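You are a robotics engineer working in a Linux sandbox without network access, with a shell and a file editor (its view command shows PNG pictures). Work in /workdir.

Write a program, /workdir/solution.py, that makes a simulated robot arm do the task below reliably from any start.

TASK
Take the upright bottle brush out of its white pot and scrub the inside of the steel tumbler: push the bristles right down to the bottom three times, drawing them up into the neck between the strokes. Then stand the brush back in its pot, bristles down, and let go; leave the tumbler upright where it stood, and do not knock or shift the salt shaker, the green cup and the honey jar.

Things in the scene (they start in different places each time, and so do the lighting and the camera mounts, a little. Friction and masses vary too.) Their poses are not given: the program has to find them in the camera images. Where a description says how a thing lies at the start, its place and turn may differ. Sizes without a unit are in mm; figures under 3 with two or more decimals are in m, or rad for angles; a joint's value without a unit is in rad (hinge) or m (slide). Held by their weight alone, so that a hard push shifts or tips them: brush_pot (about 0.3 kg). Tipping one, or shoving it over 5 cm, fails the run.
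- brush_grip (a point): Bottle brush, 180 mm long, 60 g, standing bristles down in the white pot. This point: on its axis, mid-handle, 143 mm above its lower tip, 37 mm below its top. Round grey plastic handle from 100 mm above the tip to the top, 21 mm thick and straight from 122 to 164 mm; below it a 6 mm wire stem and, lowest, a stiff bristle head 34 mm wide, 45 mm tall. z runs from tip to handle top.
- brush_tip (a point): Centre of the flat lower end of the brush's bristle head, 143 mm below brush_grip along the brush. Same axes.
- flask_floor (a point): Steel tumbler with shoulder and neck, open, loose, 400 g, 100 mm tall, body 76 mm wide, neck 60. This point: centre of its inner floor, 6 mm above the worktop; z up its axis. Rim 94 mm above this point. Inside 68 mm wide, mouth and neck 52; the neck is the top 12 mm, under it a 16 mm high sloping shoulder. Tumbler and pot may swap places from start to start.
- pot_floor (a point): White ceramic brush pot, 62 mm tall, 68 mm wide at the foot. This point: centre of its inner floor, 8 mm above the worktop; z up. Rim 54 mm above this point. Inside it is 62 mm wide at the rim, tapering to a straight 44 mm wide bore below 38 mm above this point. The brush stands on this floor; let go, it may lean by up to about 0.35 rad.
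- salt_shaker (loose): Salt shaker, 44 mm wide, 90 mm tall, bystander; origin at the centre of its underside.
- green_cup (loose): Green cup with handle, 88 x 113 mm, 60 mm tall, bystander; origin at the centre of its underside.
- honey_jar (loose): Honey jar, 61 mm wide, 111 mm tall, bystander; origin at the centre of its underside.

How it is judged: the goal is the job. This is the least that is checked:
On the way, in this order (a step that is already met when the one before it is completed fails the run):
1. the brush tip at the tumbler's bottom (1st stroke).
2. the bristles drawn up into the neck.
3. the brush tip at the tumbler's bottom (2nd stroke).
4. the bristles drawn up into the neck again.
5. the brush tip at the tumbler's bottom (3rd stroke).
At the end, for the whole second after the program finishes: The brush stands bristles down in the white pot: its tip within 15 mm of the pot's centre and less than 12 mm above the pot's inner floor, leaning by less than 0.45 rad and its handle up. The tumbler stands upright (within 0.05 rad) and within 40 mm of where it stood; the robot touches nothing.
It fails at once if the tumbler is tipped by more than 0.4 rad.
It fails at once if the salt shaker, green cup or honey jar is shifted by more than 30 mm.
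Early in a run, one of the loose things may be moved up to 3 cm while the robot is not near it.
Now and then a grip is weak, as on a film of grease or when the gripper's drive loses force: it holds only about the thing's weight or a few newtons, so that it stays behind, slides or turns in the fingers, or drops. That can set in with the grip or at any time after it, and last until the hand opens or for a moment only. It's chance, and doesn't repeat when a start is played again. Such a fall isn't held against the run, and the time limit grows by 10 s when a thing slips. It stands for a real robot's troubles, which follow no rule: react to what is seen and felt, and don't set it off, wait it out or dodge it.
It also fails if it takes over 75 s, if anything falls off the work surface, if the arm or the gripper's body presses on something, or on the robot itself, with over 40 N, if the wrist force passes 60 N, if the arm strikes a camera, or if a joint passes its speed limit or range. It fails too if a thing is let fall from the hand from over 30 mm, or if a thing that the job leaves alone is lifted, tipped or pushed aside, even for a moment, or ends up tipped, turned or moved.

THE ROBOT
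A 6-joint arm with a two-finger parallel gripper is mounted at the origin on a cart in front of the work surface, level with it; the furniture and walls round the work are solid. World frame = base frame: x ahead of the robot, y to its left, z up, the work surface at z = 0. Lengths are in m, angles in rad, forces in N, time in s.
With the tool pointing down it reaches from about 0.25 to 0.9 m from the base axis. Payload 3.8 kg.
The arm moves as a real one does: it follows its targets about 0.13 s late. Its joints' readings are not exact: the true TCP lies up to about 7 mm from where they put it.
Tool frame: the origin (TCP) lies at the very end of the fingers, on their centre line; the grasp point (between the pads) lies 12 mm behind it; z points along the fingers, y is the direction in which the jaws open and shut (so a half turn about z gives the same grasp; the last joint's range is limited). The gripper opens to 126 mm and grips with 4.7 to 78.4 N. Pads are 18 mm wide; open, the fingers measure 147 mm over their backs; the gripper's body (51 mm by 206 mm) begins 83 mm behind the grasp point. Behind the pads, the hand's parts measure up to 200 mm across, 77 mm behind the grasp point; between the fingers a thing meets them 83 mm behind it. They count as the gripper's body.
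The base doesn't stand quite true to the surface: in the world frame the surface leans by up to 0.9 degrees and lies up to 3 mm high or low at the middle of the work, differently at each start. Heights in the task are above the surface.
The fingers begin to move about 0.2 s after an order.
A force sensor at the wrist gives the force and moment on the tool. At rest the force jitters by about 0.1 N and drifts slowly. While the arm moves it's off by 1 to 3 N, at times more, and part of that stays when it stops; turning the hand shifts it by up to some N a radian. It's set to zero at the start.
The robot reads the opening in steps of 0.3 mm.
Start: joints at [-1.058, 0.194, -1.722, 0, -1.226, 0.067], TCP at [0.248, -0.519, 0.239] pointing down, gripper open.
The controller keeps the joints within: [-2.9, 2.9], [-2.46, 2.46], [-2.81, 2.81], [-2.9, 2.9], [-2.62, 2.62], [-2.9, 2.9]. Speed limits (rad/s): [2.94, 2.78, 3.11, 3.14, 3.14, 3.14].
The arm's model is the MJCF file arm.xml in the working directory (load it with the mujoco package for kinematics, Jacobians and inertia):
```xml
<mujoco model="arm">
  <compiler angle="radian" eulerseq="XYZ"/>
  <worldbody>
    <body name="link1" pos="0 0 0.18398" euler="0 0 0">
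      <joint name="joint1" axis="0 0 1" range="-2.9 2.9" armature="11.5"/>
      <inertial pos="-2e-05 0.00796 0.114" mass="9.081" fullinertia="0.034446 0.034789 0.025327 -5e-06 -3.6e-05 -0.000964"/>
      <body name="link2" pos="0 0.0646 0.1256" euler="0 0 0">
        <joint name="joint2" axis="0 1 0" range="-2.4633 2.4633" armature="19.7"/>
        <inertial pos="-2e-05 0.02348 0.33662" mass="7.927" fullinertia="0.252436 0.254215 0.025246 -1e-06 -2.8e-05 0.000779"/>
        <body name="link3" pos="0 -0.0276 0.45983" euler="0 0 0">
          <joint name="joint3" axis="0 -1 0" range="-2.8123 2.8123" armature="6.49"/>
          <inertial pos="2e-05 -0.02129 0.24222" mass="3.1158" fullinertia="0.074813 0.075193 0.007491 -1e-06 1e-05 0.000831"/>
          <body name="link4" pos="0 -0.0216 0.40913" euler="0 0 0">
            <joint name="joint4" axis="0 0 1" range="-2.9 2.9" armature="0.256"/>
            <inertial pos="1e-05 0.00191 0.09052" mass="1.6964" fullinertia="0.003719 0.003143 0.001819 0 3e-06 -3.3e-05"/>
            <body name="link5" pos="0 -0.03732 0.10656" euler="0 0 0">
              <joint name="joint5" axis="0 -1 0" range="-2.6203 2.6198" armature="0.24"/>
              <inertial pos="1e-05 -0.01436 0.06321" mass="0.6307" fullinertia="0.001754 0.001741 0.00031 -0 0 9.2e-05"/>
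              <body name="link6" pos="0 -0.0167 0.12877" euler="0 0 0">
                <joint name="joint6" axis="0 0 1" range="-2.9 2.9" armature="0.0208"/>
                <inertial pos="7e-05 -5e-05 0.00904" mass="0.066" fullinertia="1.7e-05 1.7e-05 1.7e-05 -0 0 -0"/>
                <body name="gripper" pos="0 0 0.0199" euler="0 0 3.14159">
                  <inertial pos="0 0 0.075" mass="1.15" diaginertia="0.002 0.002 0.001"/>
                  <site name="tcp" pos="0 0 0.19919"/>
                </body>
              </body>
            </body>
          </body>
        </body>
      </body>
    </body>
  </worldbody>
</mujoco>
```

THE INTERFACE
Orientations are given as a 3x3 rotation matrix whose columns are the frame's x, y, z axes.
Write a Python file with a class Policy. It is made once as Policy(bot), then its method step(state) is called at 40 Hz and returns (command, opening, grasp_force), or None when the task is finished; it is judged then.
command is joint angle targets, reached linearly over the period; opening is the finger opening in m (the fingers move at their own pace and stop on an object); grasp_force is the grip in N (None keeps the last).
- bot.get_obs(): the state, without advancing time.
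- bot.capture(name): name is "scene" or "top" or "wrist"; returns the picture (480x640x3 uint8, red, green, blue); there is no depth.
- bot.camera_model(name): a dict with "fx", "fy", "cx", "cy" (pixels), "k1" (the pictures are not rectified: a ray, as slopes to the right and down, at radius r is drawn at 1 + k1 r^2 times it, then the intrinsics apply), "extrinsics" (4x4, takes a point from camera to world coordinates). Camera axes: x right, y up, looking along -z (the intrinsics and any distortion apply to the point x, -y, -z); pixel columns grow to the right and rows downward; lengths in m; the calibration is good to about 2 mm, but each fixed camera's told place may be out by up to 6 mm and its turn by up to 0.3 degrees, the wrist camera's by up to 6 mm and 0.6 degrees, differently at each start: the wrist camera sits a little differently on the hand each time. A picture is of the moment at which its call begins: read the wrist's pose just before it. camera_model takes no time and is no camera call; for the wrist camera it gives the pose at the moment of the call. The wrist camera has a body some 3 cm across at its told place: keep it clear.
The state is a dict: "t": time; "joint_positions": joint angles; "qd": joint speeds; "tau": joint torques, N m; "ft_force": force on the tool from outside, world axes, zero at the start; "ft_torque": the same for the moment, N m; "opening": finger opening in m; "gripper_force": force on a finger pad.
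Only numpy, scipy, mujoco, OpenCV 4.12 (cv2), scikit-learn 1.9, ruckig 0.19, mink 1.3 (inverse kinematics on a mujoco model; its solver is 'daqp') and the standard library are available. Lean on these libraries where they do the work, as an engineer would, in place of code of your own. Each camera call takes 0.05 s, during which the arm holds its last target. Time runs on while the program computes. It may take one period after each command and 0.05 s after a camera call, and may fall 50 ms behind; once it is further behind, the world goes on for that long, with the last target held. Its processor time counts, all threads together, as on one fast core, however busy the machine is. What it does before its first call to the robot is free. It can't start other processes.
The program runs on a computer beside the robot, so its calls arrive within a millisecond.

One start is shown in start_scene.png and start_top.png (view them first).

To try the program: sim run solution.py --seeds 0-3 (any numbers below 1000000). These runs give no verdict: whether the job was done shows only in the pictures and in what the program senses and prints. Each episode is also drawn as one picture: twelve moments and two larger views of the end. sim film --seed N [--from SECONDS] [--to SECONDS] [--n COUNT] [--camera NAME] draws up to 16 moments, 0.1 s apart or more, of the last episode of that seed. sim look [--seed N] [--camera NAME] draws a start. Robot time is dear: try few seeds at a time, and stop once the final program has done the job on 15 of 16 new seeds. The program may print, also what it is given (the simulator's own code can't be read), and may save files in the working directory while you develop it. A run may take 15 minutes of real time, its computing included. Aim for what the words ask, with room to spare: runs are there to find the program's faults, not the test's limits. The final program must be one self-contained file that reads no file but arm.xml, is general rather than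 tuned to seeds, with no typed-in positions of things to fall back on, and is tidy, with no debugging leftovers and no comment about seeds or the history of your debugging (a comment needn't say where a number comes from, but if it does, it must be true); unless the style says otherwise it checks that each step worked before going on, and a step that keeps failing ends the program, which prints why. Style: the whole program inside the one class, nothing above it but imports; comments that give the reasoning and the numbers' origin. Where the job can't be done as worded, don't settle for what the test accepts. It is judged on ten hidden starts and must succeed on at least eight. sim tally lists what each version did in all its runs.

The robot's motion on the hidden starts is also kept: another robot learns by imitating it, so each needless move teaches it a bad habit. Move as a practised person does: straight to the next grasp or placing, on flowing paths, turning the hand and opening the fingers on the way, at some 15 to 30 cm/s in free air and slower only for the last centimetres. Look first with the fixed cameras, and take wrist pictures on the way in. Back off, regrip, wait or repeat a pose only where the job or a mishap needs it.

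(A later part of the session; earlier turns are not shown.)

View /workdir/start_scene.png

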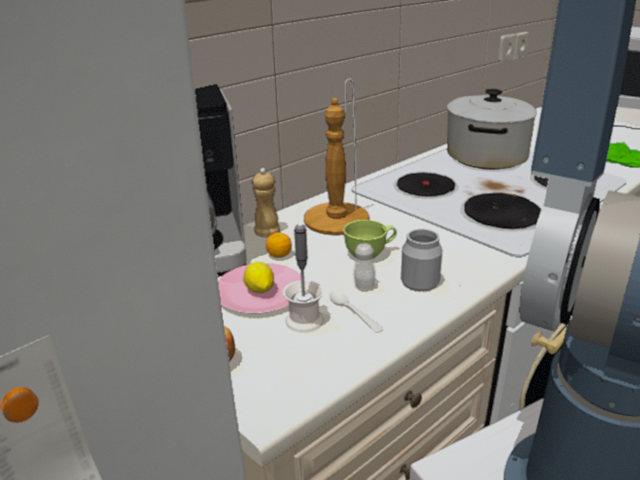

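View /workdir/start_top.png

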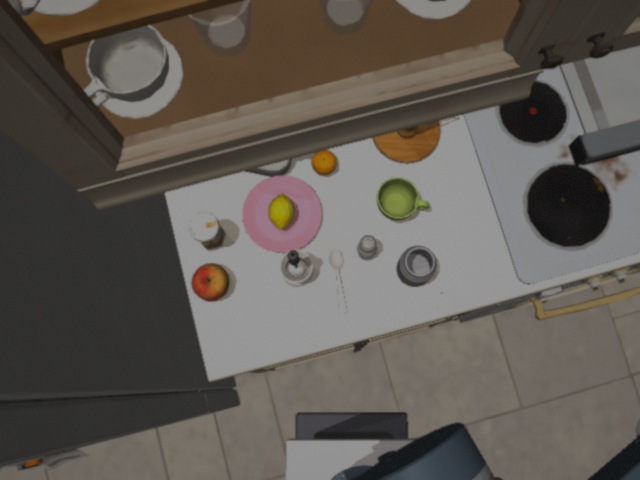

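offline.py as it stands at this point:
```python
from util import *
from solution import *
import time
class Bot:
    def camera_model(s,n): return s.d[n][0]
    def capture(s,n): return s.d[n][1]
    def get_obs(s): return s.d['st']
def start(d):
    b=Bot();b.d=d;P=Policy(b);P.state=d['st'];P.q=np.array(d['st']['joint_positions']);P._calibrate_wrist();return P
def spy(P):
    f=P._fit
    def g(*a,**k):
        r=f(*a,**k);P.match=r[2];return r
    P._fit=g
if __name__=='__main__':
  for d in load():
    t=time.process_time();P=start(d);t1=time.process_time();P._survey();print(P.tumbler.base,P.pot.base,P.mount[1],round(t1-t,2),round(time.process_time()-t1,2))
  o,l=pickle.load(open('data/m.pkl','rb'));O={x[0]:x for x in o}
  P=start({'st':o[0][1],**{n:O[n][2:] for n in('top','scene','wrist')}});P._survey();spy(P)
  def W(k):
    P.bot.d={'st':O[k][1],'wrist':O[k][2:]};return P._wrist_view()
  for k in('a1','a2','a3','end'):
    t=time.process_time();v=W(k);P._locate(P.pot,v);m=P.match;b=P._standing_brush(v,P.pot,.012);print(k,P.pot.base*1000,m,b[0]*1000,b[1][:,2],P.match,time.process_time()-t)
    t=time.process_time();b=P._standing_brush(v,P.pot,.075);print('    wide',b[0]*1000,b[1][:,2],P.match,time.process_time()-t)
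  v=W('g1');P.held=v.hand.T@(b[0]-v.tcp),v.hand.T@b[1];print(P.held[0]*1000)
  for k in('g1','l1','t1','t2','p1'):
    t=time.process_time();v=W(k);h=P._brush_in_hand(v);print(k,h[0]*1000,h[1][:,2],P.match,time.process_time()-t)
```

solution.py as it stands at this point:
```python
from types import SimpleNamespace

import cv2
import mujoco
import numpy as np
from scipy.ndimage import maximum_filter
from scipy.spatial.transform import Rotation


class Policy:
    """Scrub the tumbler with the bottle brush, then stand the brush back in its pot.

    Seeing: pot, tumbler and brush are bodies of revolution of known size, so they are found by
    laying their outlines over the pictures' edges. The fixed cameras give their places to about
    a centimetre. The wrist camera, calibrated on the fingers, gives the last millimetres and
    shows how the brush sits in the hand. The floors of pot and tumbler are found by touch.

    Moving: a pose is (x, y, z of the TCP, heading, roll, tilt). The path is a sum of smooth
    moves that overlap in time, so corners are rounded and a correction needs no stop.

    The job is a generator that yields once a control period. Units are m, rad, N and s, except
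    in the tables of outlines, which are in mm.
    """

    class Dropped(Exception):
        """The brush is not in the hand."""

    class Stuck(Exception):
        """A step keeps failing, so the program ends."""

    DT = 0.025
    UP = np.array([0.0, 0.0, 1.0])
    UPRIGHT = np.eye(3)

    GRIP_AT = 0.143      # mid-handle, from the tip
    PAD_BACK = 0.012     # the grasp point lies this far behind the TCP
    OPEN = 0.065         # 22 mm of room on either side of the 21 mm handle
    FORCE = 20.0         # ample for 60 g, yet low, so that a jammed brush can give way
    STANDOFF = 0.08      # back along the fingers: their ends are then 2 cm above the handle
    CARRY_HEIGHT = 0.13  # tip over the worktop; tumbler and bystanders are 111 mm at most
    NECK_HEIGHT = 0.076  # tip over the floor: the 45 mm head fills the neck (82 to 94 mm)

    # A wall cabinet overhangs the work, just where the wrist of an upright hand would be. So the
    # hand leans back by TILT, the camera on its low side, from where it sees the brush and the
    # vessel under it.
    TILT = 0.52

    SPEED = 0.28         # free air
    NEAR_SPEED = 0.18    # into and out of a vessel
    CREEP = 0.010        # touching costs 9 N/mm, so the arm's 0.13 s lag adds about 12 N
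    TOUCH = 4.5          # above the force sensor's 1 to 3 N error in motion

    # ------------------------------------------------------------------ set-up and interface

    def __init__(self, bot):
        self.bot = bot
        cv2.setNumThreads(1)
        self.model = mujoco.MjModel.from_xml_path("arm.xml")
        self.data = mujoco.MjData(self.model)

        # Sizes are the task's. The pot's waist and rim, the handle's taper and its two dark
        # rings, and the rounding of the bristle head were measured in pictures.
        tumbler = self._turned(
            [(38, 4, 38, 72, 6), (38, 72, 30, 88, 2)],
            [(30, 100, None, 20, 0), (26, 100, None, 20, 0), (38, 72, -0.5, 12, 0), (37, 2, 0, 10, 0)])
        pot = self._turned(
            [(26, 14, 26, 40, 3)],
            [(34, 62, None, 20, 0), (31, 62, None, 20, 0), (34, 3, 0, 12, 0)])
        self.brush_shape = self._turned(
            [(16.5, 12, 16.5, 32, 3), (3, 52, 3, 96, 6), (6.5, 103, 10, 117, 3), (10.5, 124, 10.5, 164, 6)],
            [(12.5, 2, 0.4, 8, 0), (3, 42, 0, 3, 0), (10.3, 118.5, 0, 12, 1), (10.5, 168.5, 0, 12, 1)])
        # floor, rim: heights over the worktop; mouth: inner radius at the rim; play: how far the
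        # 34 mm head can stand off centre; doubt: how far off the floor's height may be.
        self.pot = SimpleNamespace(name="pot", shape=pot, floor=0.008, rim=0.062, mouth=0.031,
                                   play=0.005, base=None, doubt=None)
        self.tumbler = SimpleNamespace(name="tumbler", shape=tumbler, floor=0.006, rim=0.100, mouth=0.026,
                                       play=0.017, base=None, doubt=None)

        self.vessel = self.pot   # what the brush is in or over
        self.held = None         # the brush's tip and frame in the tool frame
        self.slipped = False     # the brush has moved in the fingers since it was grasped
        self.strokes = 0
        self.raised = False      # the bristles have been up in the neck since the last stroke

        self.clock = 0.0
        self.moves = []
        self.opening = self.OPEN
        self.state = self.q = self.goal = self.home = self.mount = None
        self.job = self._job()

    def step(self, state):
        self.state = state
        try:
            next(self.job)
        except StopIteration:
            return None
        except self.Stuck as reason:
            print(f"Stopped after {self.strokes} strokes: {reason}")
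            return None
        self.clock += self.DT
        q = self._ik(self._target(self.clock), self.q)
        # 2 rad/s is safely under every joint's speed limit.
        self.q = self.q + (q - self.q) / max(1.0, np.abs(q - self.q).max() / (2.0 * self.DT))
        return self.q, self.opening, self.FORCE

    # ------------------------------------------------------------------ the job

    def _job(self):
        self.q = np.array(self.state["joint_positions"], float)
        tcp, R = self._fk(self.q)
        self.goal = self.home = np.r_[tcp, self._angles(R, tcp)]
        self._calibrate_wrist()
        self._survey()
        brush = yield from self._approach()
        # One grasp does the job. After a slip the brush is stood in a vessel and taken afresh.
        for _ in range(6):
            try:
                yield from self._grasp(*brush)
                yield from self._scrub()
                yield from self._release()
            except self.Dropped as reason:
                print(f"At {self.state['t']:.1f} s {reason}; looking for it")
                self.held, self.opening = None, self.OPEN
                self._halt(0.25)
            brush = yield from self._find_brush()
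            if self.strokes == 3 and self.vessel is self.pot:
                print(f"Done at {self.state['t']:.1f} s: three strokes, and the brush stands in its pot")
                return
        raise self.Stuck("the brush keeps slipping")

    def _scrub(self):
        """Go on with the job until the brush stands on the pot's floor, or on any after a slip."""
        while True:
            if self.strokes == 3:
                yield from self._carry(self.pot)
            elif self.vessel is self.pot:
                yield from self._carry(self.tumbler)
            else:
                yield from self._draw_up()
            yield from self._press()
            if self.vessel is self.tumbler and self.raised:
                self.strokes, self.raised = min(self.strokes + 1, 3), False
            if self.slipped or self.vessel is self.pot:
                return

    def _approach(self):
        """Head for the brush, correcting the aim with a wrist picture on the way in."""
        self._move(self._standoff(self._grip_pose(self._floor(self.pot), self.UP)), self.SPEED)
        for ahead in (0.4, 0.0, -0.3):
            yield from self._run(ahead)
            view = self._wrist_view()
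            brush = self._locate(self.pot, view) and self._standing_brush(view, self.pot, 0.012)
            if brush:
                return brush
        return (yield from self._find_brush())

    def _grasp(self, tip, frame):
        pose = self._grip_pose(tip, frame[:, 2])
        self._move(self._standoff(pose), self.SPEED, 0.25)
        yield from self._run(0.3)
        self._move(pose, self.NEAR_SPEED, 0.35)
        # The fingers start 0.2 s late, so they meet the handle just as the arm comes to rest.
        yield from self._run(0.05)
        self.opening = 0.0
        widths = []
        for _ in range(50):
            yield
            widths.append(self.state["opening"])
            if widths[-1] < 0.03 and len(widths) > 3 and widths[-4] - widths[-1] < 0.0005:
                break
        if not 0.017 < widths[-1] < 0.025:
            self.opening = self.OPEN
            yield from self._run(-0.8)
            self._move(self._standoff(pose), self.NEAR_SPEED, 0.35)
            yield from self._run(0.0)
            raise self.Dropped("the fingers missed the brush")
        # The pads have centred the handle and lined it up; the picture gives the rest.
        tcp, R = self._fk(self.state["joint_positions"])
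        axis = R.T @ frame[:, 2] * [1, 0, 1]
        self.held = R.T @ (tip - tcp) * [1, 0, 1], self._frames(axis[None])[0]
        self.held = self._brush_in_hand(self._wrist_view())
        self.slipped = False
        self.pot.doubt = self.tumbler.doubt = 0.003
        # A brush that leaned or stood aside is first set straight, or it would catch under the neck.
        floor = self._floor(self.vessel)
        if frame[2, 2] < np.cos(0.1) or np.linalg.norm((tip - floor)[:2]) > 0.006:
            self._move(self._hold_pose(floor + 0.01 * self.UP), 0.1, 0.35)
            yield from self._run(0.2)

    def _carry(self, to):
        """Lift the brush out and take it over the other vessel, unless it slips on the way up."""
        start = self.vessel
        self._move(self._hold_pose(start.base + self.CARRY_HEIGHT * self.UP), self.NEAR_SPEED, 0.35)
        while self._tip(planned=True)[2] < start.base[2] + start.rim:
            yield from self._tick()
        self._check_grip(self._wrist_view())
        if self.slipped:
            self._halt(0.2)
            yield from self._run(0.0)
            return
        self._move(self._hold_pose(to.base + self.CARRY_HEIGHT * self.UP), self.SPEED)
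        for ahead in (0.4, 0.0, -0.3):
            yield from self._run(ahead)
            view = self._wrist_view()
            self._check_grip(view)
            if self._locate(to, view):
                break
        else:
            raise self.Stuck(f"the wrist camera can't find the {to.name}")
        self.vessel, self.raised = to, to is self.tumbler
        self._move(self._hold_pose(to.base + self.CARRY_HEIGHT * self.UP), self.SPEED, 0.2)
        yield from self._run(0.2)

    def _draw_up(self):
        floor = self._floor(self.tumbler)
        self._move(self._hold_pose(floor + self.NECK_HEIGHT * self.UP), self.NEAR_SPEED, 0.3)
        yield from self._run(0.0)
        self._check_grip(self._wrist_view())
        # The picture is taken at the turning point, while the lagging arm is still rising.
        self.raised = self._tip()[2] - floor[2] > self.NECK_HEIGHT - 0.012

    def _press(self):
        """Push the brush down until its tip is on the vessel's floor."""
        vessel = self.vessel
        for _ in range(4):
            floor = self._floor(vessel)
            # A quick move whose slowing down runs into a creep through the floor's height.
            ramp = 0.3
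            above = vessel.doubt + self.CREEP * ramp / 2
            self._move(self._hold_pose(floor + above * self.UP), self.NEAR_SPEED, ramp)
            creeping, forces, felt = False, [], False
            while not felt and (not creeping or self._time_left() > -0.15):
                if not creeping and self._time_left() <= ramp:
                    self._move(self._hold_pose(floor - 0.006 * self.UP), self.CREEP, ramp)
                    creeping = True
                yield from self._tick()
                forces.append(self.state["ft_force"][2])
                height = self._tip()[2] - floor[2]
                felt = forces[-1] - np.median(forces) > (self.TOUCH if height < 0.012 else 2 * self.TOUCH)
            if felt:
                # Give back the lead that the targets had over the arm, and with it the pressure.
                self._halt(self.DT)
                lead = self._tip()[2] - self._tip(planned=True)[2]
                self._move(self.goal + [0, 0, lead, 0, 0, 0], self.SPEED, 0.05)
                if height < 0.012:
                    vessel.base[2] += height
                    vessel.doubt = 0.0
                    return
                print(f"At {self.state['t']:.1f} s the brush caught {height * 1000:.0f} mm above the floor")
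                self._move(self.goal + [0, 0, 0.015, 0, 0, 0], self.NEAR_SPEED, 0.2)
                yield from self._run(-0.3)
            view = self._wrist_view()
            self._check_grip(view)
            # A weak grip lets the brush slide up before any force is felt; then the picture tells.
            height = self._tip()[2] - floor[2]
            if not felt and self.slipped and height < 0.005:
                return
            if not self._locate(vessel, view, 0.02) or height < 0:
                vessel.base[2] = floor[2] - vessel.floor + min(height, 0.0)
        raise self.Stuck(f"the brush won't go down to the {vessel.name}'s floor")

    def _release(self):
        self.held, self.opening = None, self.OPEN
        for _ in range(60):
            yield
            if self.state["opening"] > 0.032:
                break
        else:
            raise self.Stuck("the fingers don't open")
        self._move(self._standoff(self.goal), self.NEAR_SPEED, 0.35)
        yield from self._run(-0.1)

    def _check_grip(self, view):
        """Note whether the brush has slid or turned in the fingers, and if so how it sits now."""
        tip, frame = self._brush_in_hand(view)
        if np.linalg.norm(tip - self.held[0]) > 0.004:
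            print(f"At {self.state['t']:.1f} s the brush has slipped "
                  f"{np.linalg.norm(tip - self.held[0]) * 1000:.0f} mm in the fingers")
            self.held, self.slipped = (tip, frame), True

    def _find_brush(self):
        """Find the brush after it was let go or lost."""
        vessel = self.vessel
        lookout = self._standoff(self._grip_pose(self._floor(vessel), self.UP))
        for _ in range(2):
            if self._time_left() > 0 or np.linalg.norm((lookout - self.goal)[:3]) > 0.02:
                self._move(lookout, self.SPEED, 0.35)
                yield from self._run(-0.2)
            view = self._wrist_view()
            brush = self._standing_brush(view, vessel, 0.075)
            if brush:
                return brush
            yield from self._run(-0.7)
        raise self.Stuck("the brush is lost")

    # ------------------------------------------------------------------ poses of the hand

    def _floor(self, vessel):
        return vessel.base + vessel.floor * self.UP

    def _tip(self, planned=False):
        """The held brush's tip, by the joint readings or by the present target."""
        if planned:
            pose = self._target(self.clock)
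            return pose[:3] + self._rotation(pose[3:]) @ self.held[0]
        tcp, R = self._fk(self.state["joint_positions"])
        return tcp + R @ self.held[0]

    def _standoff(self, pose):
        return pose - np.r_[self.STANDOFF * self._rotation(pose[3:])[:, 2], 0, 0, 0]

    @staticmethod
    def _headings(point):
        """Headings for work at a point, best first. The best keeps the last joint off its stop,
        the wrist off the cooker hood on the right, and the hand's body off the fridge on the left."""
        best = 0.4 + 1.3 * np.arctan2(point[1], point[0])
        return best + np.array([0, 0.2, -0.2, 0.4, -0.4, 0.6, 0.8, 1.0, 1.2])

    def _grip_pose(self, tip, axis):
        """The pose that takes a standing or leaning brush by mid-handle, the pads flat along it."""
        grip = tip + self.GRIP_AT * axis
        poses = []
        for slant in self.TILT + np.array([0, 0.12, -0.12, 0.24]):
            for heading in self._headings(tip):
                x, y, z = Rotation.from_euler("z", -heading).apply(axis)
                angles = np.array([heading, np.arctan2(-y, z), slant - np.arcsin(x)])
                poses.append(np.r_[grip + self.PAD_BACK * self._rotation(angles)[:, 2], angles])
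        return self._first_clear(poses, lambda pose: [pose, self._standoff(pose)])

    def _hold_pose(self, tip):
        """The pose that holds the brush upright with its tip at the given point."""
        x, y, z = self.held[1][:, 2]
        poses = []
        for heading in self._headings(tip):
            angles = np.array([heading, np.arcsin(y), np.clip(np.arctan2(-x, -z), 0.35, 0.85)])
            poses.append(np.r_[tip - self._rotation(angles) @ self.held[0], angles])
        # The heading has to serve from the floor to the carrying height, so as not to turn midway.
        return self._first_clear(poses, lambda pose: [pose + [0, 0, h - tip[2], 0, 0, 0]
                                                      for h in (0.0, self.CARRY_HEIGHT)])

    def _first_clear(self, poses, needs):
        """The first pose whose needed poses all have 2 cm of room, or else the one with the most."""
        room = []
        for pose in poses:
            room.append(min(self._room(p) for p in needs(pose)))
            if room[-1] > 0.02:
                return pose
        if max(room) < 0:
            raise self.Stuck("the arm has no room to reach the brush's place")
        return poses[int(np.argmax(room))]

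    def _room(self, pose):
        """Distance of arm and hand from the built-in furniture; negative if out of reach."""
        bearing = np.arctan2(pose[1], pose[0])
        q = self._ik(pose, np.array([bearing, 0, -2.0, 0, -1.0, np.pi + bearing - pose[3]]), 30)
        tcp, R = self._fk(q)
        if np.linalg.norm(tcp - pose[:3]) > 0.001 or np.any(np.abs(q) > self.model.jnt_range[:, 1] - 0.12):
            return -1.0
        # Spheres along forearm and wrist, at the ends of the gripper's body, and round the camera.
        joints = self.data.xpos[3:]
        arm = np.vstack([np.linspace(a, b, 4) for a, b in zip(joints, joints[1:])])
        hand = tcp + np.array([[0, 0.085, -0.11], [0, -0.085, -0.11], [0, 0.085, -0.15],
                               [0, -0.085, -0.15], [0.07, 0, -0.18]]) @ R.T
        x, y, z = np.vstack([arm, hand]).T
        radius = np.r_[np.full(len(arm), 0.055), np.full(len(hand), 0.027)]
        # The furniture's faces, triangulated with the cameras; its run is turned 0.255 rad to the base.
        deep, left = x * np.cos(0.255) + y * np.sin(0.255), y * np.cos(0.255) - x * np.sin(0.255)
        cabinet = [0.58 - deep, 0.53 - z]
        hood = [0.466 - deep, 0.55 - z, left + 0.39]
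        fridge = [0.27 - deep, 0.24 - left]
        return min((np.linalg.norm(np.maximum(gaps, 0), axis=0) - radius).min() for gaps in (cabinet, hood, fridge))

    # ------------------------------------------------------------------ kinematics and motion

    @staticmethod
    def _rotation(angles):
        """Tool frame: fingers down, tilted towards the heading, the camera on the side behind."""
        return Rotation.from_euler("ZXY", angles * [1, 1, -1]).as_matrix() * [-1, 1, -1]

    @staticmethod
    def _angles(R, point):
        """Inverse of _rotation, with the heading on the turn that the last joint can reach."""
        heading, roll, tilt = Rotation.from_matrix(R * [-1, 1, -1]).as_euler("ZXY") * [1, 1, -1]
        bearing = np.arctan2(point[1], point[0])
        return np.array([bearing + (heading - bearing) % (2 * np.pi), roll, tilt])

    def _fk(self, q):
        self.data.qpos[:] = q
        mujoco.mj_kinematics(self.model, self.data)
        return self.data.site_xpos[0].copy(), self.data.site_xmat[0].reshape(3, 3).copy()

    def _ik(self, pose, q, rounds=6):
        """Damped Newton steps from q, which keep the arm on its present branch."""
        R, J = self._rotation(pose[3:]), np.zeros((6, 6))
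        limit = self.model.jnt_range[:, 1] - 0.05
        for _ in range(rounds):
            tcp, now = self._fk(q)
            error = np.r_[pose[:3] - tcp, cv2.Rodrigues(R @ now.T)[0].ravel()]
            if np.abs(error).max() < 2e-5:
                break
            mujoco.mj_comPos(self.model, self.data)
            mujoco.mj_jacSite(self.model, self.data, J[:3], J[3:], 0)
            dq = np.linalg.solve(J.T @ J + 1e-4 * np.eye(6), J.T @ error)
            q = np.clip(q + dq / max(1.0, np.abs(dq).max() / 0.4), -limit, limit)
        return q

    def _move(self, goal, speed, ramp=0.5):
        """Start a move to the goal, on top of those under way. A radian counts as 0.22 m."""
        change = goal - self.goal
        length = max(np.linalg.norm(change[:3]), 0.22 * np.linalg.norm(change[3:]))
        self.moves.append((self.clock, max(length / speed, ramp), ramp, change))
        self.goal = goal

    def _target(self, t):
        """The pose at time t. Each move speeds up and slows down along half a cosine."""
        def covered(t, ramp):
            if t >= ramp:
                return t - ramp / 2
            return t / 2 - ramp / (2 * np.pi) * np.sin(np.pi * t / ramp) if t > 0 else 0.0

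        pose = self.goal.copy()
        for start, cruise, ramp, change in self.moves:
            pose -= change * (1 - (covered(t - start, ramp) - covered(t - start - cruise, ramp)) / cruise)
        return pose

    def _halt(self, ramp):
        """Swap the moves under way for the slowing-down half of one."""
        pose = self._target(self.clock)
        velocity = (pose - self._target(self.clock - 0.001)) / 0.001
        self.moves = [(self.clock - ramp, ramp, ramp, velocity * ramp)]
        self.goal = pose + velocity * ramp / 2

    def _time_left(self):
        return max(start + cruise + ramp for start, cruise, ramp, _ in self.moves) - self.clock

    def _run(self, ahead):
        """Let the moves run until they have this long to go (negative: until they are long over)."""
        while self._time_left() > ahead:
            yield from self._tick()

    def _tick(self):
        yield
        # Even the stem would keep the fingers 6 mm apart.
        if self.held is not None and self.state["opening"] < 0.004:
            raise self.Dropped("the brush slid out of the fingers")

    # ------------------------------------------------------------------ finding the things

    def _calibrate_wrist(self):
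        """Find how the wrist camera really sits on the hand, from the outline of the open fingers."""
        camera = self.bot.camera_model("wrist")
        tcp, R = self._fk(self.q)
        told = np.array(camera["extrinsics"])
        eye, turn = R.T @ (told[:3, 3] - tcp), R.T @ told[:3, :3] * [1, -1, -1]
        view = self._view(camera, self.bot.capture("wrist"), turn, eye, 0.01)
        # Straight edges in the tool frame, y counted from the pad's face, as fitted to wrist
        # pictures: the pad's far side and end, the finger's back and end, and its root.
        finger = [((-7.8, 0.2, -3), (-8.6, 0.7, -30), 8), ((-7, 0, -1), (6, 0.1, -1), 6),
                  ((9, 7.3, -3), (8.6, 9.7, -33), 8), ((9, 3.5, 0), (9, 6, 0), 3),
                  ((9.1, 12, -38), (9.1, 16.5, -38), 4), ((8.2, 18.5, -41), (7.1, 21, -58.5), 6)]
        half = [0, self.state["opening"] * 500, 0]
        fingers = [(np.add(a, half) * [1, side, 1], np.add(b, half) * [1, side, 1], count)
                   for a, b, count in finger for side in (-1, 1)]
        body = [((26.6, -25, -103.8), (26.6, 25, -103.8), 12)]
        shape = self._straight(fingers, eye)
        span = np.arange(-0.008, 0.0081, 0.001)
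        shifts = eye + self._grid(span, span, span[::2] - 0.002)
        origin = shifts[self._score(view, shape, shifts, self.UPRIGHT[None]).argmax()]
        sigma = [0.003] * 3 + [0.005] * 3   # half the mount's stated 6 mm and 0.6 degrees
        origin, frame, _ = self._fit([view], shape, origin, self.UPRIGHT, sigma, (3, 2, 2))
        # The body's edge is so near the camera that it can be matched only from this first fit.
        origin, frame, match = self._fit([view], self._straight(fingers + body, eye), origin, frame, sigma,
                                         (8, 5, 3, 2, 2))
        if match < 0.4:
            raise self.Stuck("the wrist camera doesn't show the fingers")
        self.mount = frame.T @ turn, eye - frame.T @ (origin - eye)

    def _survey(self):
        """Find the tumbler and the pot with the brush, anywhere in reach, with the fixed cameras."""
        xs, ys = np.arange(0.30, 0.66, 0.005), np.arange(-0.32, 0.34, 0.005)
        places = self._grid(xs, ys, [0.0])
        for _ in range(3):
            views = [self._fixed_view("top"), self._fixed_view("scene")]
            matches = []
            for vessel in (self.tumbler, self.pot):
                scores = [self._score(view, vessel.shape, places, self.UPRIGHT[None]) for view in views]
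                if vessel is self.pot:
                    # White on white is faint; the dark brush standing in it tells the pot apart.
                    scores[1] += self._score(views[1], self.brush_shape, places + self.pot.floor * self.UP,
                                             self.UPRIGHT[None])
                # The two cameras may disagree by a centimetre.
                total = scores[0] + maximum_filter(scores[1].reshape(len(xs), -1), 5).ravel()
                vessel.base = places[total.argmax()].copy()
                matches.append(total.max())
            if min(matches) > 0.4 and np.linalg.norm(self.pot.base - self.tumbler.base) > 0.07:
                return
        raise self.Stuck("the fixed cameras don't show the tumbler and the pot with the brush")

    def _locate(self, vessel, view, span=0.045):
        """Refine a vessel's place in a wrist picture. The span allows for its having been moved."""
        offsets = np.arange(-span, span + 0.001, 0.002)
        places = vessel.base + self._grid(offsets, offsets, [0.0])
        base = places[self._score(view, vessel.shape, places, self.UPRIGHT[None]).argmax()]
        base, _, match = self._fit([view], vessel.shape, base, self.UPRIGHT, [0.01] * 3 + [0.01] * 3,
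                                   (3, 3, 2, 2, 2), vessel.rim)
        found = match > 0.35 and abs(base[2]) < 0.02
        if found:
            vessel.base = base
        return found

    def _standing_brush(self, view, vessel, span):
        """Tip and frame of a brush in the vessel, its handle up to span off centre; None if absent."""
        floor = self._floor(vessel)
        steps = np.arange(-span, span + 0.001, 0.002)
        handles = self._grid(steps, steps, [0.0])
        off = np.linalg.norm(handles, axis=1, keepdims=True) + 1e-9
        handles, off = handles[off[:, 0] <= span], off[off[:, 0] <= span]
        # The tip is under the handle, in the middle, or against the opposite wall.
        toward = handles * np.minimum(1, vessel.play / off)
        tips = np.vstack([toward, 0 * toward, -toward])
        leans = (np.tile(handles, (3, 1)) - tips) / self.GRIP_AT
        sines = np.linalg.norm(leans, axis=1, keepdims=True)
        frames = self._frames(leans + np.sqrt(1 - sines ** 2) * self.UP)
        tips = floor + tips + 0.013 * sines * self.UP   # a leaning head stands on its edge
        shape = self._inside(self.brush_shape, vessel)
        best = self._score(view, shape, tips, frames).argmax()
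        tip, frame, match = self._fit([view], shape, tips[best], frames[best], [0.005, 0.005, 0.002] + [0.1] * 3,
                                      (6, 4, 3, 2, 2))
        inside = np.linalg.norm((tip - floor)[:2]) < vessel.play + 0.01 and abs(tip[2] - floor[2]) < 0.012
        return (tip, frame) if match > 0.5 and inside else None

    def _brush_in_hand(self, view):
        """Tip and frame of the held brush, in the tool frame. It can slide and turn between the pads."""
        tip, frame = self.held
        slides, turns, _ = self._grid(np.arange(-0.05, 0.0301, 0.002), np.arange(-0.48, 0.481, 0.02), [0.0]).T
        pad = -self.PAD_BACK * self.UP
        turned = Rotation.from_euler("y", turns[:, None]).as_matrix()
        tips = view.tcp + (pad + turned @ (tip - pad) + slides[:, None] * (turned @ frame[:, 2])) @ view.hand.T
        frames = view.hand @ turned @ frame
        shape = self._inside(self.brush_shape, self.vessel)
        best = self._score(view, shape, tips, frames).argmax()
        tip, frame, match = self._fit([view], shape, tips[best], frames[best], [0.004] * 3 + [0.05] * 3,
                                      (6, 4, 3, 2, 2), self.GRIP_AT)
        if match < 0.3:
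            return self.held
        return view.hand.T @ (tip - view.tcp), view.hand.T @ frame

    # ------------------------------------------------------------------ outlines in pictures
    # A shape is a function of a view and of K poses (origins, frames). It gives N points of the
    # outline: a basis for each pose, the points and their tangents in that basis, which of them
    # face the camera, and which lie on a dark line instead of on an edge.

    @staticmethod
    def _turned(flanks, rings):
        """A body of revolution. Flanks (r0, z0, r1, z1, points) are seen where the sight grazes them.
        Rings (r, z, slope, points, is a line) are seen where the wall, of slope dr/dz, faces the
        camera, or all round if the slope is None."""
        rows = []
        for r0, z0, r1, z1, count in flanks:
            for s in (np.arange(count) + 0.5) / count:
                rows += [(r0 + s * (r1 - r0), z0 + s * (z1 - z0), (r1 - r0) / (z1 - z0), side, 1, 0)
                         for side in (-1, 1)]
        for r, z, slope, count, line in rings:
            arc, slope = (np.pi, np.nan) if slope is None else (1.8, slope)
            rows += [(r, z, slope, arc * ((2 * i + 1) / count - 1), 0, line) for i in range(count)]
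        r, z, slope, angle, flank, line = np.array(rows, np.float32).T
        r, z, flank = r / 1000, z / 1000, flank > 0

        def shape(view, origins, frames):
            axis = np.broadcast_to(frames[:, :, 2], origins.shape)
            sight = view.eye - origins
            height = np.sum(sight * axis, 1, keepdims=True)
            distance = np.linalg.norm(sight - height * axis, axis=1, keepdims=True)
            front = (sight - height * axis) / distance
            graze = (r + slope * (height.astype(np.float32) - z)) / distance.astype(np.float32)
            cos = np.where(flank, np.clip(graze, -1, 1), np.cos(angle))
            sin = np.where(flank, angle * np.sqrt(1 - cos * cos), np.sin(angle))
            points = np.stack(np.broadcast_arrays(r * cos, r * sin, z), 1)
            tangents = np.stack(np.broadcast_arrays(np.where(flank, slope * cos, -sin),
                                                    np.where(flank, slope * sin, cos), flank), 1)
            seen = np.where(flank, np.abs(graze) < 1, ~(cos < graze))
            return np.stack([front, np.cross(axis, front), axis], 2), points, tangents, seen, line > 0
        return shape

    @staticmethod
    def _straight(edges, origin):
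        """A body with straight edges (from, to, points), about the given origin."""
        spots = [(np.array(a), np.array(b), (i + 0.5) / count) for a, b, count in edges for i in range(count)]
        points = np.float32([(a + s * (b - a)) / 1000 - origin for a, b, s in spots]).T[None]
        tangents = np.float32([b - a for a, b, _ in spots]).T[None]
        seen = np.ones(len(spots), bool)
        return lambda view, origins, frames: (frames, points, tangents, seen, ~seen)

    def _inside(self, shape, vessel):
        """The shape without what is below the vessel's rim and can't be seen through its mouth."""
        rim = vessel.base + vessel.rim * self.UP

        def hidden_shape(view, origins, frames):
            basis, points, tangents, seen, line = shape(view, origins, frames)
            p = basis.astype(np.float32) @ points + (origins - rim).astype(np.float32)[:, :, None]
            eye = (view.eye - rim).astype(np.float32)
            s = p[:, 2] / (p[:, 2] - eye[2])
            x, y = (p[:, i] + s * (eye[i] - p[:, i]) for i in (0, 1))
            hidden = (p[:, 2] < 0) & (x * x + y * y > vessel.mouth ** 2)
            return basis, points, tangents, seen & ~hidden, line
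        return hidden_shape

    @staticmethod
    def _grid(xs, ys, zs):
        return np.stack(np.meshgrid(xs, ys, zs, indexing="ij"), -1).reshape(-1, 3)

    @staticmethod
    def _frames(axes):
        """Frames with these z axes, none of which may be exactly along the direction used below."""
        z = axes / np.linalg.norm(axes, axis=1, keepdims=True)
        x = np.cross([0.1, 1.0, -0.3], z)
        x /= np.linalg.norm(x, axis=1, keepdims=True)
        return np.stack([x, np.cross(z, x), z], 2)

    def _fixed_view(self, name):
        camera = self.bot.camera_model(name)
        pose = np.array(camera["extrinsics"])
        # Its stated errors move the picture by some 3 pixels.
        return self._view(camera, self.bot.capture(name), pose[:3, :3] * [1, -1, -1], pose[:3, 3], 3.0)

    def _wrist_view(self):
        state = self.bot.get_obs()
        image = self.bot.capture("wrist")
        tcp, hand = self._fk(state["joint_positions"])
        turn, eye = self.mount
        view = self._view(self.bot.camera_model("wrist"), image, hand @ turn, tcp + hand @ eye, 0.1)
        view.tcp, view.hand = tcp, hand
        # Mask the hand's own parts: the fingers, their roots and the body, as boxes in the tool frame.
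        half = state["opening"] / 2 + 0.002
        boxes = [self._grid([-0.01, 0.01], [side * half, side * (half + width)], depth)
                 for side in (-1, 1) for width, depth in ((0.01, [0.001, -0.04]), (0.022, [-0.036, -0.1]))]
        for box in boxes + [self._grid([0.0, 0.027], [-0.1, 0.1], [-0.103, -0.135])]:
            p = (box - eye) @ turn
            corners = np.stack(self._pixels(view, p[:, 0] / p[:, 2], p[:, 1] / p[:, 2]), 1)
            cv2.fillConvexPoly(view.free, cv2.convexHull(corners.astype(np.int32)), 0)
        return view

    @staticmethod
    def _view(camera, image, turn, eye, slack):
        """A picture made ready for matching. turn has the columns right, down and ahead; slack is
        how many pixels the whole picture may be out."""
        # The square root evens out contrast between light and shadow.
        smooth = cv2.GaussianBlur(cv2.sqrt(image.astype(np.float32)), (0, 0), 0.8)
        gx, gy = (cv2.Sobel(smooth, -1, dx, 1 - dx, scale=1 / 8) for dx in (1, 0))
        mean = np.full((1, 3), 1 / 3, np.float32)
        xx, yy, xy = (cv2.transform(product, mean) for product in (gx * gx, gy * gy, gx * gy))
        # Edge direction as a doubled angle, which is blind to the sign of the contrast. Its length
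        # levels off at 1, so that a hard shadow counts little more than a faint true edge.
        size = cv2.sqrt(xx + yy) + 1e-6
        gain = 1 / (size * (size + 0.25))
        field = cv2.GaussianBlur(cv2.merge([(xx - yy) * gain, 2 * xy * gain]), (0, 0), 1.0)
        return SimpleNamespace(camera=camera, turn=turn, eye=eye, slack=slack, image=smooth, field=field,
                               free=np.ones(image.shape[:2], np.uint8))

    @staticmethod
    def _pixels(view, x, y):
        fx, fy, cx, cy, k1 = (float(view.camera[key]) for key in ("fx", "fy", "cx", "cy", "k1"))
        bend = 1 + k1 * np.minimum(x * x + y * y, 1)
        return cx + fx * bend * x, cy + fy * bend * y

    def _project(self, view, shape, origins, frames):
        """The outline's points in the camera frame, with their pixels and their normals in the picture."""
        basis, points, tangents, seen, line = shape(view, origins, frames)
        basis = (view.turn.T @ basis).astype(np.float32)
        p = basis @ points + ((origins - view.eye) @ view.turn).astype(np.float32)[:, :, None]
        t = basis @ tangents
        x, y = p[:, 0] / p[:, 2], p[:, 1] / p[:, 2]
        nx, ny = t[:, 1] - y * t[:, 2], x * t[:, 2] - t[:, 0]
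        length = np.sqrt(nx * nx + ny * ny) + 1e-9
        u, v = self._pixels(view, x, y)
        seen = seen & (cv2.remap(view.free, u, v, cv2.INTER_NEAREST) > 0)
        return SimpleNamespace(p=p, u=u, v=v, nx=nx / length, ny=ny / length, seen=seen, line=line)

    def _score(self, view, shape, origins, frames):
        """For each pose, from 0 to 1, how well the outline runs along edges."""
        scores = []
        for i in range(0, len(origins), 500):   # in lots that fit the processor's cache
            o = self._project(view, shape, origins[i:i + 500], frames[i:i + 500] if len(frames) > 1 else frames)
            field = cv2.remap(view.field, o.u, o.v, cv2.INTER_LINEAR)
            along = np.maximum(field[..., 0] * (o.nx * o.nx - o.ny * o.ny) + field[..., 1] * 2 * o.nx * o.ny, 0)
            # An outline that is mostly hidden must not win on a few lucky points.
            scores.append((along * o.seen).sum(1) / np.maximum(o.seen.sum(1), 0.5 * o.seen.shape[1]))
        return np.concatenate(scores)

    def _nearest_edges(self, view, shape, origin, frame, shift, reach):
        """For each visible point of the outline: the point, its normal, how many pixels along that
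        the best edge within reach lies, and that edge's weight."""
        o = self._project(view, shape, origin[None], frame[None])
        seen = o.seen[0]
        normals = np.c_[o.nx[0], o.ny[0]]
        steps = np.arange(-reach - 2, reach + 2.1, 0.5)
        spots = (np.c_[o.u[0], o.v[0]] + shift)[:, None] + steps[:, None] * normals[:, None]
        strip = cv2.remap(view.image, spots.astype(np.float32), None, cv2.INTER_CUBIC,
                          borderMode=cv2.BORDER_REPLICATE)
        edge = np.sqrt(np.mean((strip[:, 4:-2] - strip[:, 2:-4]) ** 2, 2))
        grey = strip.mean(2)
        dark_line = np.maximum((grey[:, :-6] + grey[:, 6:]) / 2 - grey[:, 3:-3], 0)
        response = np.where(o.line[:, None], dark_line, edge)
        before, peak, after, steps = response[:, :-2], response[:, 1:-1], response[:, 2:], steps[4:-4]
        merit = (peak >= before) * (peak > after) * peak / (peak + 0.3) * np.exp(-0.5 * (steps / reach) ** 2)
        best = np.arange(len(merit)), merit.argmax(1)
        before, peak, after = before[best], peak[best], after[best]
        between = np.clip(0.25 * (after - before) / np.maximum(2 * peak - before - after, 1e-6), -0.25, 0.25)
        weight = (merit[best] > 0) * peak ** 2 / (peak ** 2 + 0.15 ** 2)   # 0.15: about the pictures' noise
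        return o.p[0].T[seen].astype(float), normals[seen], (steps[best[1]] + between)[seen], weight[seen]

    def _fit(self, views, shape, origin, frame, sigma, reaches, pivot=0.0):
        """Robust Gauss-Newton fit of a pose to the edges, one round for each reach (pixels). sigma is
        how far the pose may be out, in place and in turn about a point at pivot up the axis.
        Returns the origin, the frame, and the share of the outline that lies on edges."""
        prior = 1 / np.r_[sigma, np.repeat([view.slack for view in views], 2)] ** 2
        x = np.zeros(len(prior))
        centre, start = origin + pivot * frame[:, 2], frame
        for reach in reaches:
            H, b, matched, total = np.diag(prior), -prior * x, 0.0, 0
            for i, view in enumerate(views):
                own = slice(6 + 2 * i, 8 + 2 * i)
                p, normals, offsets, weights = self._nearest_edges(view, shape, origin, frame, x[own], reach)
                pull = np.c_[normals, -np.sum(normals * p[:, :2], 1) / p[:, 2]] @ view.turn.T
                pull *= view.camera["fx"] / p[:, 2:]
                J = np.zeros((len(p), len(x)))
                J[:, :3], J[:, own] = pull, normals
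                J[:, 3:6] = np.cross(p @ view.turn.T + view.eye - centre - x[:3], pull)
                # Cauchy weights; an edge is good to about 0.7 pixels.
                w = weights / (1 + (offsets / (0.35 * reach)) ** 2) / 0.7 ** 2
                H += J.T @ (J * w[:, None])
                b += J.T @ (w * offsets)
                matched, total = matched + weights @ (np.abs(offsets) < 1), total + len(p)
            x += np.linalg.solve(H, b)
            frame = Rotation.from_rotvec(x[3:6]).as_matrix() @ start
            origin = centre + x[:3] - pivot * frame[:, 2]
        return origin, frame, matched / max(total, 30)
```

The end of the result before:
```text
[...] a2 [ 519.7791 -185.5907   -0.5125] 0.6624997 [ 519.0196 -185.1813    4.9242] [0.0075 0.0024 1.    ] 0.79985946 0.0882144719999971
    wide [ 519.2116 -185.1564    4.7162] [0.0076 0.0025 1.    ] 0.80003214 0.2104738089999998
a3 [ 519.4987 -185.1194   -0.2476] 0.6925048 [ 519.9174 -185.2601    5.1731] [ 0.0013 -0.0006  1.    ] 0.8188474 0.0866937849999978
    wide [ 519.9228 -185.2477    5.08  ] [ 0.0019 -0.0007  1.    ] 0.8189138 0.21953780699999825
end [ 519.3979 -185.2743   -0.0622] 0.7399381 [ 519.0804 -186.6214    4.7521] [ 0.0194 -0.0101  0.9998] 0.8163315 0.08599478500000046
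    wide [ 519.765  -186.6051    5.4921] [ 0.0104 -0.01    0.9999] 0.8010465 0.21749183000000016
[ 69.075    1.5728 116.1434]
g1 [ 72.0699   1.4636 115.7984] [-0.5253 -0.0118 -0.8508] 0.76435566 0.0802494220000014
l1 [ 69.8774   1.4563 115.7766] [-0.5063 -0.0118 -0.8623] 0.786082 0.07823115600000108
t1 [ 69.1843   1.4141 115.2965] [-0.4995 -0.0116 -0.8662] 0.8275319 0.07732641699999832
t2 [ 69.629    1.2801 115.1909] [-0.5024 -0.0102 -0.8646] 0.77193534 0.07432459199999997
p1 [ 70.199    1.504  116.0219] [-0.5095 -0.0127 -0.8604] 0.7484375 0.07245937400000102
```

```bash
cd /workdir; python - <<'E'
s=open('solution.py').read()
def rep(a,b):
    global s
    assert s.count(a)==1,a
    s=s.replace(a,b)
rep('''                scores = [self._score(view, vessel.shape, places, self.UPRIGHT[None]) for view in views]
                if vessel is self.pot:
                    # White on white is faint; the dark brush standing in it tells the pot apart.
                    scores[1] += self._score(views[1], self.brush_shape, places + self.pot.floor * self.UP,
                                             self.UPRIGHT[None])
                # The two cameras may disagree by a centimetre.
                total = scores[0] + maximum_filter(scores[1].reshape(len(xs), -1), 5).ravel()
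''','''                above = self._score(top, vessel.shape, places, self.UPRIGHT[None])
                # The side view is asked only near the likelier places; the two may disagree by 1 cm.
                likely = nearby(above) > np.quantile(nearby(above), 0.8)
                side = np.zeros(len(places))
                side[likely] = self._score(scene, vessel.shape, places[likely], self.UPRIGHT[None])
                if vessel is self.pot:
                    # White on white is faint; the dark brush standing in it tells the pot apart.
                    side[likely] += self._score(scene, self.brush_shape, places[likely] + vessel.floor * self.UP,
                                                self.UPRIGHT[None])
                total = above + nearby(side)
''')
rep('''        for _ in range(3):
            views = [self._fixed_view("top"), self._fixed_view("scene")]
''','''
        def nearby(scores):
            return maximum_filter(scores.reshape(len(xs), -1), 5).ravel()

        for _ in range(3):
            top, scene = self._fixed_view("top"), self._fixed_view("scene")
''')
rep("(10.5, 124, 10.5, 164, 6)","(10.3, 124, 10.3, 164, 6)")
rep('''    def _check_grip(self, view):
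        """Note whether the brush has slid or turned in the fingers, and if so how it sits now."""
        tip, frame = self._brush_in_hand(view)
        if np.linalg.norm(tip - self.held[0]) > 0.004:
            print(f"At {self.state['t']:.1f} s the brush has slipped "
                  f"{np.linalg.norm(tip - self.held[0]) * 1000:.0f} mm in the fingers")
            self.held, self.slipped = (tip, frame), True
''','''    def _check_grip(self, view, adopt=False):
        """Note whether the brush has slid or turned in the fingers, and if so how it sits now."""
        tip, frame = self._brush_in_hand(view)
        moved = tip - self.held[0]
        # Pictures of a brush at rest in the hand differ by up to 2 mm along it and 3 mm across.
        if abs(moved @ frame[:, 2]) > 0.004 or np.linalg.norm(moved) > 0.006:
            print(f"At {self.state['t']:.1f} s the brush has slipped {np.linalg.norm(moved) * 1000:.0f} mm")
            self.slipped = adopt = True
        if adopt:
            self.held = tip, frame
''')
rep('''            yield from self._tick()
        self._check_grip(self._wrist_view())
''','''            yield from self._tick()
        # With the head out of the vessel the picture is a better guide than the one at the grasp.
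        self._check_grip(self._wrist_view(), adopt=start is self.pot)
''')
open('solution.py','w').write(s)
E
cat > wrap.txt <<'E'

import pickle,time,traceback
_P=Policy
class Policy(_P):
    def __init__(s,bot):
        _P.__init__(s,bot); s.log=[]; s.pics=[]; s.fn='/workdir/data/r%d.pkl'%(time.time_ns()//1000%10**10); np.set_printoptions(precision=1,suppress=True); print(s.fn); s.note=[]
    def _view(s,camera,image,turn,eye,slack):
        v=_P._view(camera,image,turn,eye,slack); v.fits=[]; s.pics.append((s.bot.get_obs(),camera,image,turn,eye,v.fits)); return v
    def _fit(s,views,shape,*a,**k):
        r=_P._fit(s,views,shape,*a,**k); s.match=r[2]
        for v in views:
            o=s._project(v,shape,r[0][None],r[1][None]); v.fits.append(np.c_[o.u[o.seen],o.v[o.seen]])
        return r
    def _locate(s,ves,*a):
        b=ves.base.copy(); r=_P._locate(s,ves,*a); print(' %.1f loc'%s.state['t'],ves.name,ves.base*1e3,(ves.base-b)*1e3,'m%.2f'%s.match); return r
    def _standing_brush(s,v,ves,*a):
        r=_P._standing_brush(s,v,ves,*a); print(' %.1f stand'%s.state['t'],r and ((r[0]-s._floor(ves))*1e3,r[1][:2,2]*100),'m%.2f'%s.match); return r
    def _brush_in_hand(s,v):
        r=_P._brush_in_hand(s,v); s.note.append('%.1f:%s%.2f'%(s.state['t'],(r[0]-s.held[0])*1e3,s.match)); return r
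    def _press(s):
        z=s.vessel.base[2]; yield from _P._press(s); s.note.append('<%s %.1f>'%(s.vessel.name,(s.vessel.base[2]-z)*1e3))
    def step(s,st):
        r=_P.step(s,st)
        s.log.append(np.r_[st['t'],s._target(s.clock),s._fk(st['joint_positions'])[0],st['ft_force'],st['opening'],st['gripper_force'],st['joint_positions']])
        if r is None:
            print(' '.join(s.note)); l=np.array(s.log); k=l[:,13]<.03; print(' min pad force',np.sort(l[k,14])[min(20,k.sum()-1)] if k.any() else None)
        if r is None: pickle.dump((s.pics,s.log),open(s.fn,'wb'))
        return r
E
cat solution.py wrap.txt > dev.py; python offline.py | tail -16;  sim run dev.py --seeds 0-3
```

```text
[0.42  0.165 0.   ] [ 0.515 -0.105  0.   ] [ 0.0729 -0.0032 -0.1752] 0.1 0.42
[ 0.525 -0.135  0.   ] [0.495 0.16  0.   ] [ 0.0663 -0.0038 -0.1734] 0.12 0.41
a1 [ 518.6499 -184.9099   -1.3591] 0.6274229 [ 518.2705 -185.357     5.7303] [0.0019 0.0179 0.9998] 0.83661896 0.09668968199999917
    wide [ 518.3791 -185.2441    5.5978] [0.0018 0.0175 0.9998] 0.8582974 0.21236836699999984
a2 [ 519.7791 -185.5907   -0.5125] 0.6624997 [ 518.819  -185.225     5.7505] [0.0035 0.0021 1.    ] 0.81377226 0.0900725910000002
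    wide [ 518.8669 -185.2244    5.6003] [0.0041 0.0022 1.    ] 0.8001594 0.23594493399999905
a3 [ 519.4987 -185.1194   -0.2476] 0.6925048 [ 519.4715 -185.2617    6.2839] [-0.0032 -0.0005  1.    ] 0.81874543 0.08391175799999928
    wide [ 519.4821 -185.2388    6.1403] [-0.0024 -0.0007  1.    ] 0.81873214 0.21986123599999985
end [ 519.3979 -185.2743   -0.0622] 0.7399381 [ 519.4292 -186.6017    6.5651] [ 0.0054 -0.0099  0.9999] 0.8129821 0.08212922100000064
    wide [ 519.6303 -186.592     6.6746] [ 0.0035 -0.0099  0.9999] 0.8105156 0.2188777179999999
[ 68.6048   1.5784 115.05  ]
g1 [ 69.4252   1.4024 114.6423] [-0.4983 -0.012  -0.8669] 0.74606985 0.08021502399999925
l1 [ 69.3107   1.4898 114.5576] [-0.4973 -0.0126 -0.8675] 0.7515312 0.06903424699999938
t1 [ 68.9791   1.4557 114.3267] [-0.4943 -0.0124 -0.8692] 0.8213802 0.06875781799999992
t2 [ 69.392    1.3048 114.2495] [-0.4972 -0.0107 -0.8676] 0.7540451 0.07032900799999986
p1 [ 69.0407   1.4985 114.8267] [-0.4954 -0.0131 -0.8686] 0.77031493 0.0745600109999991
seed 0: ran (21.65 s, 0.12 s of it while the program computed)
  peaks (forces smoothed over 0.04 s; joint_speed as a share of its limit): {'wrist_N': 14.56, 'joint_speed': 0.28}
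  printed:
    /workdir/data/r7909599856.pkl
     3.0 loc pot [466.2 227.6  -0.9] [ 1.2  7.6 -0.9] m0.42
     3.0 stand (array([-1.6, -5.7,  1.4]), array([1.1, 3.5])) m0.83
    At 6.7 s the brush has slipped 7 mm
     6.7 loc tumbler [ 514.4 -166.     1.6] [ 4.4 -1.   1.6] m0.71
     9.5 stand (array([ 0.2,  0.5, -0.8]), array([ 2.7, -0. ])) m0.72
     17.2 loc pot [461.5 220.7   7.2] [-4.7 -6.9  8.1] m0.58
     20.2 stand (array([ 0.9,  1.7, -0.3]), array([-1. ,  0.3])) m0.80
    Done at 20.2 s: three strokes, and the brush stands in its pot
    4.5:[ 5.  -0.5 -3.8]0.67 5.0:[ 1.9 -0.4  0.5]0.58 6.7:[-6.8  0.2 -2.4]0.70 <tumbler 1.0> 11.1:[-0.7 -0.3 -0.8]0.60 11.8:[-0.7  0.1 -1.2]0.78 <tumbler 0.3> 13.8:[-0.2  0.1 -0.3]0.70 <tumbler 0.0> 15.6:[ 0.5  0.1 -1.1]0.71 17.2:[-0.6  0.2 -0.4]0.72 <pot -1.4>
     min pad force 19.99743698084984
seed 1: ran (24.23 s, 0.13 s of it while the program computed)
  peaks (forces smoothed over 0.04 s; joint_speed as a share of its limit): {'wrist_N': 15.87, 'joint_speed': 0.52}
  printed:
    /workdir/data/r7908503634.pkl
     2.1 loc pot [447.4 -43.3   3.2] [ 7.4 -8.3  3.2] m0.58
     2.1 stand (array([ 1.8,  1.2, -0.7]), array([0.9, 1.3])) m0.77
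    At 4.2 s the brush has slipped 7 mm
     6.9 stand (array([-0.2, -0.4, -0.5]), array([5.2, 0.3])) m0.78
    At 10.0 s the brush has slipped 6 mm
     10.0 loc tumbler [467.6 209.5  -0. ] [ 7.6 -5.5 -0. ] m0.77
     12.5 stand (array([-2.3, -1.5, -0.8]), array([2., 2.])) m0.73
     19.8 loc pot [448.2 -42.4   4.1] [0.8 0.9 1.6] m0.48
     22.8 stand (array([ 0.6,  0.3, -1.2]), array([0.8, 2.7])) m0.78
    Done at 22.8 s: three strokes, and the brush stands in its pot
    3.7:[-0.8  0.6 -2.5]0.81 4.2:[-0.3 -1.2  7. ]0.75 <pot -0.6> 8.4:[-0.4  0.3 -0.1]0.77 8.9:[ 2.8  0.2 -0.7]0.70 10.0:[-6.4 -0.1  0.1]0.77 <tumbler 4.4> 14.0:[ 0.7 -0.1  0.6]0.64 14.8:[ 3.6  0.9 -0.1]0.72 <tumbler -1.6> 16.9:[ 1.9  0.8 -0.1]0.75 <tumbler 0.0> 18.7:[ 0.1  0.8 -0.6]0.76 19.8:[-0.9  0.6 -0.2]0.75 <pot -1.4>
     min pad force 5.35902114585042
seed 2: ran (18.54 s, 0.12 s of it while the program computed)
  peaks (forces smoothed over 0.04 s; joint_speed as a share of its limit): {'wrist_N': 16.4, 'joint_speed': 0.3}
  printed:
    /workdir/data/r7908684438.pkl
     2.9 loc pot [459.7 201.8  -5.2] [-0.3  6.8 -5.2] m0.44
     2.9 stand (array([-1.3, -5. ,  0.9]), array([1.2, 3.9])) m0.83
     6.4 loc tumbler [ 524.7 -151.8   -3.4] [ 4.7 -6.8 -3.4] m0.71
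     14.0 loc pot [452.6 195.1   2. ] [-7.  -6.7  7.2] m0.57
     17.1 stand (array([0.2, 1.9, 0.5]), array([1.6, 3.1])) m0.75
    Done at 17.1 s: three strokes, and the brush stands in its pot
    4.4:[ 3.7 -0.7 -5.1]0.71 4.9:[ 1.3 -0.3 -1.1]0.65 6.4:[-3.9  0.5 -1.5]0.75 <tumbler -0.3> 8.9:[-0.5  0.5  0.2]0.67 <tumbler 0.0> 10.7:[-3.8  0.9 -2.2]0.67 <tumbler -0.0> 12.5:[-0.2  1.   0.5]0.74 14.0:[-3.8  1.  -1.3]0.73 <pot -2.9>
     min pad force 19.997169862476767
seed 3: ran (17.18 s, 0.11 s of it while the program computed)
  peaks (forces smoothed over 0.04 s; joint_speed as a share of its limit): {'wrist_N': 21.64, 'joint_speed': 0.56}
  printed:
    /workdir/data/r7909099824.pkl
     2.0 loc pot [ 519.6 -185.1   -1.5] [ 4.6  4.9 -1.5] m0.66
     2.0 stand (array([-0.4, -0.1, -1.9]), array([0.6, 1.6])) m0.82
     5.7 loc tumbler [414.8 188.5  -5.2] [ 4.8  8.5 -5.2] m0.88
     13.1 loc pot [ 522.1 -185.7   -4.5] [ 2.5 -0.6 -3. ] m0.45
     15.8 stand (array([ 2.5, -0.2, -1. ]), array([ 0.5, -0.3])) m0.82
    Done at 15.8 s: three strokes, and the brush stands in its pot
    3.5:[ 3.3 -0.1 -4.9]0.72 4.1:[-3.4 -0.3  2.3]0.67 5.7:[-1.2  0.3  0.2]0.79 <tumbler 3.4> 7.9:[1.9 0.6 0.7]0.73 <tumbler -0.1> 9.7:[1.5 0.6 0.6]0.70 <tumbler 0.1> 11.5:[ 1.6  0.4 -0. ]0.73 13.1:[-1.1  0.4 -0.2]0.78 <pot 3.4>
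     min pad force 19.994711419567466
seed 0 drawn, picture: /workdir/pics/film_24_0.png
seed 1 drawn, picture: /workdir/pics/film_24_1.png
seed 2 drawn, picture: /workdir/pics/film_24_2.png
seed 3 drawn, picture: /workdir/pics/film_24_3.png
4 run
```

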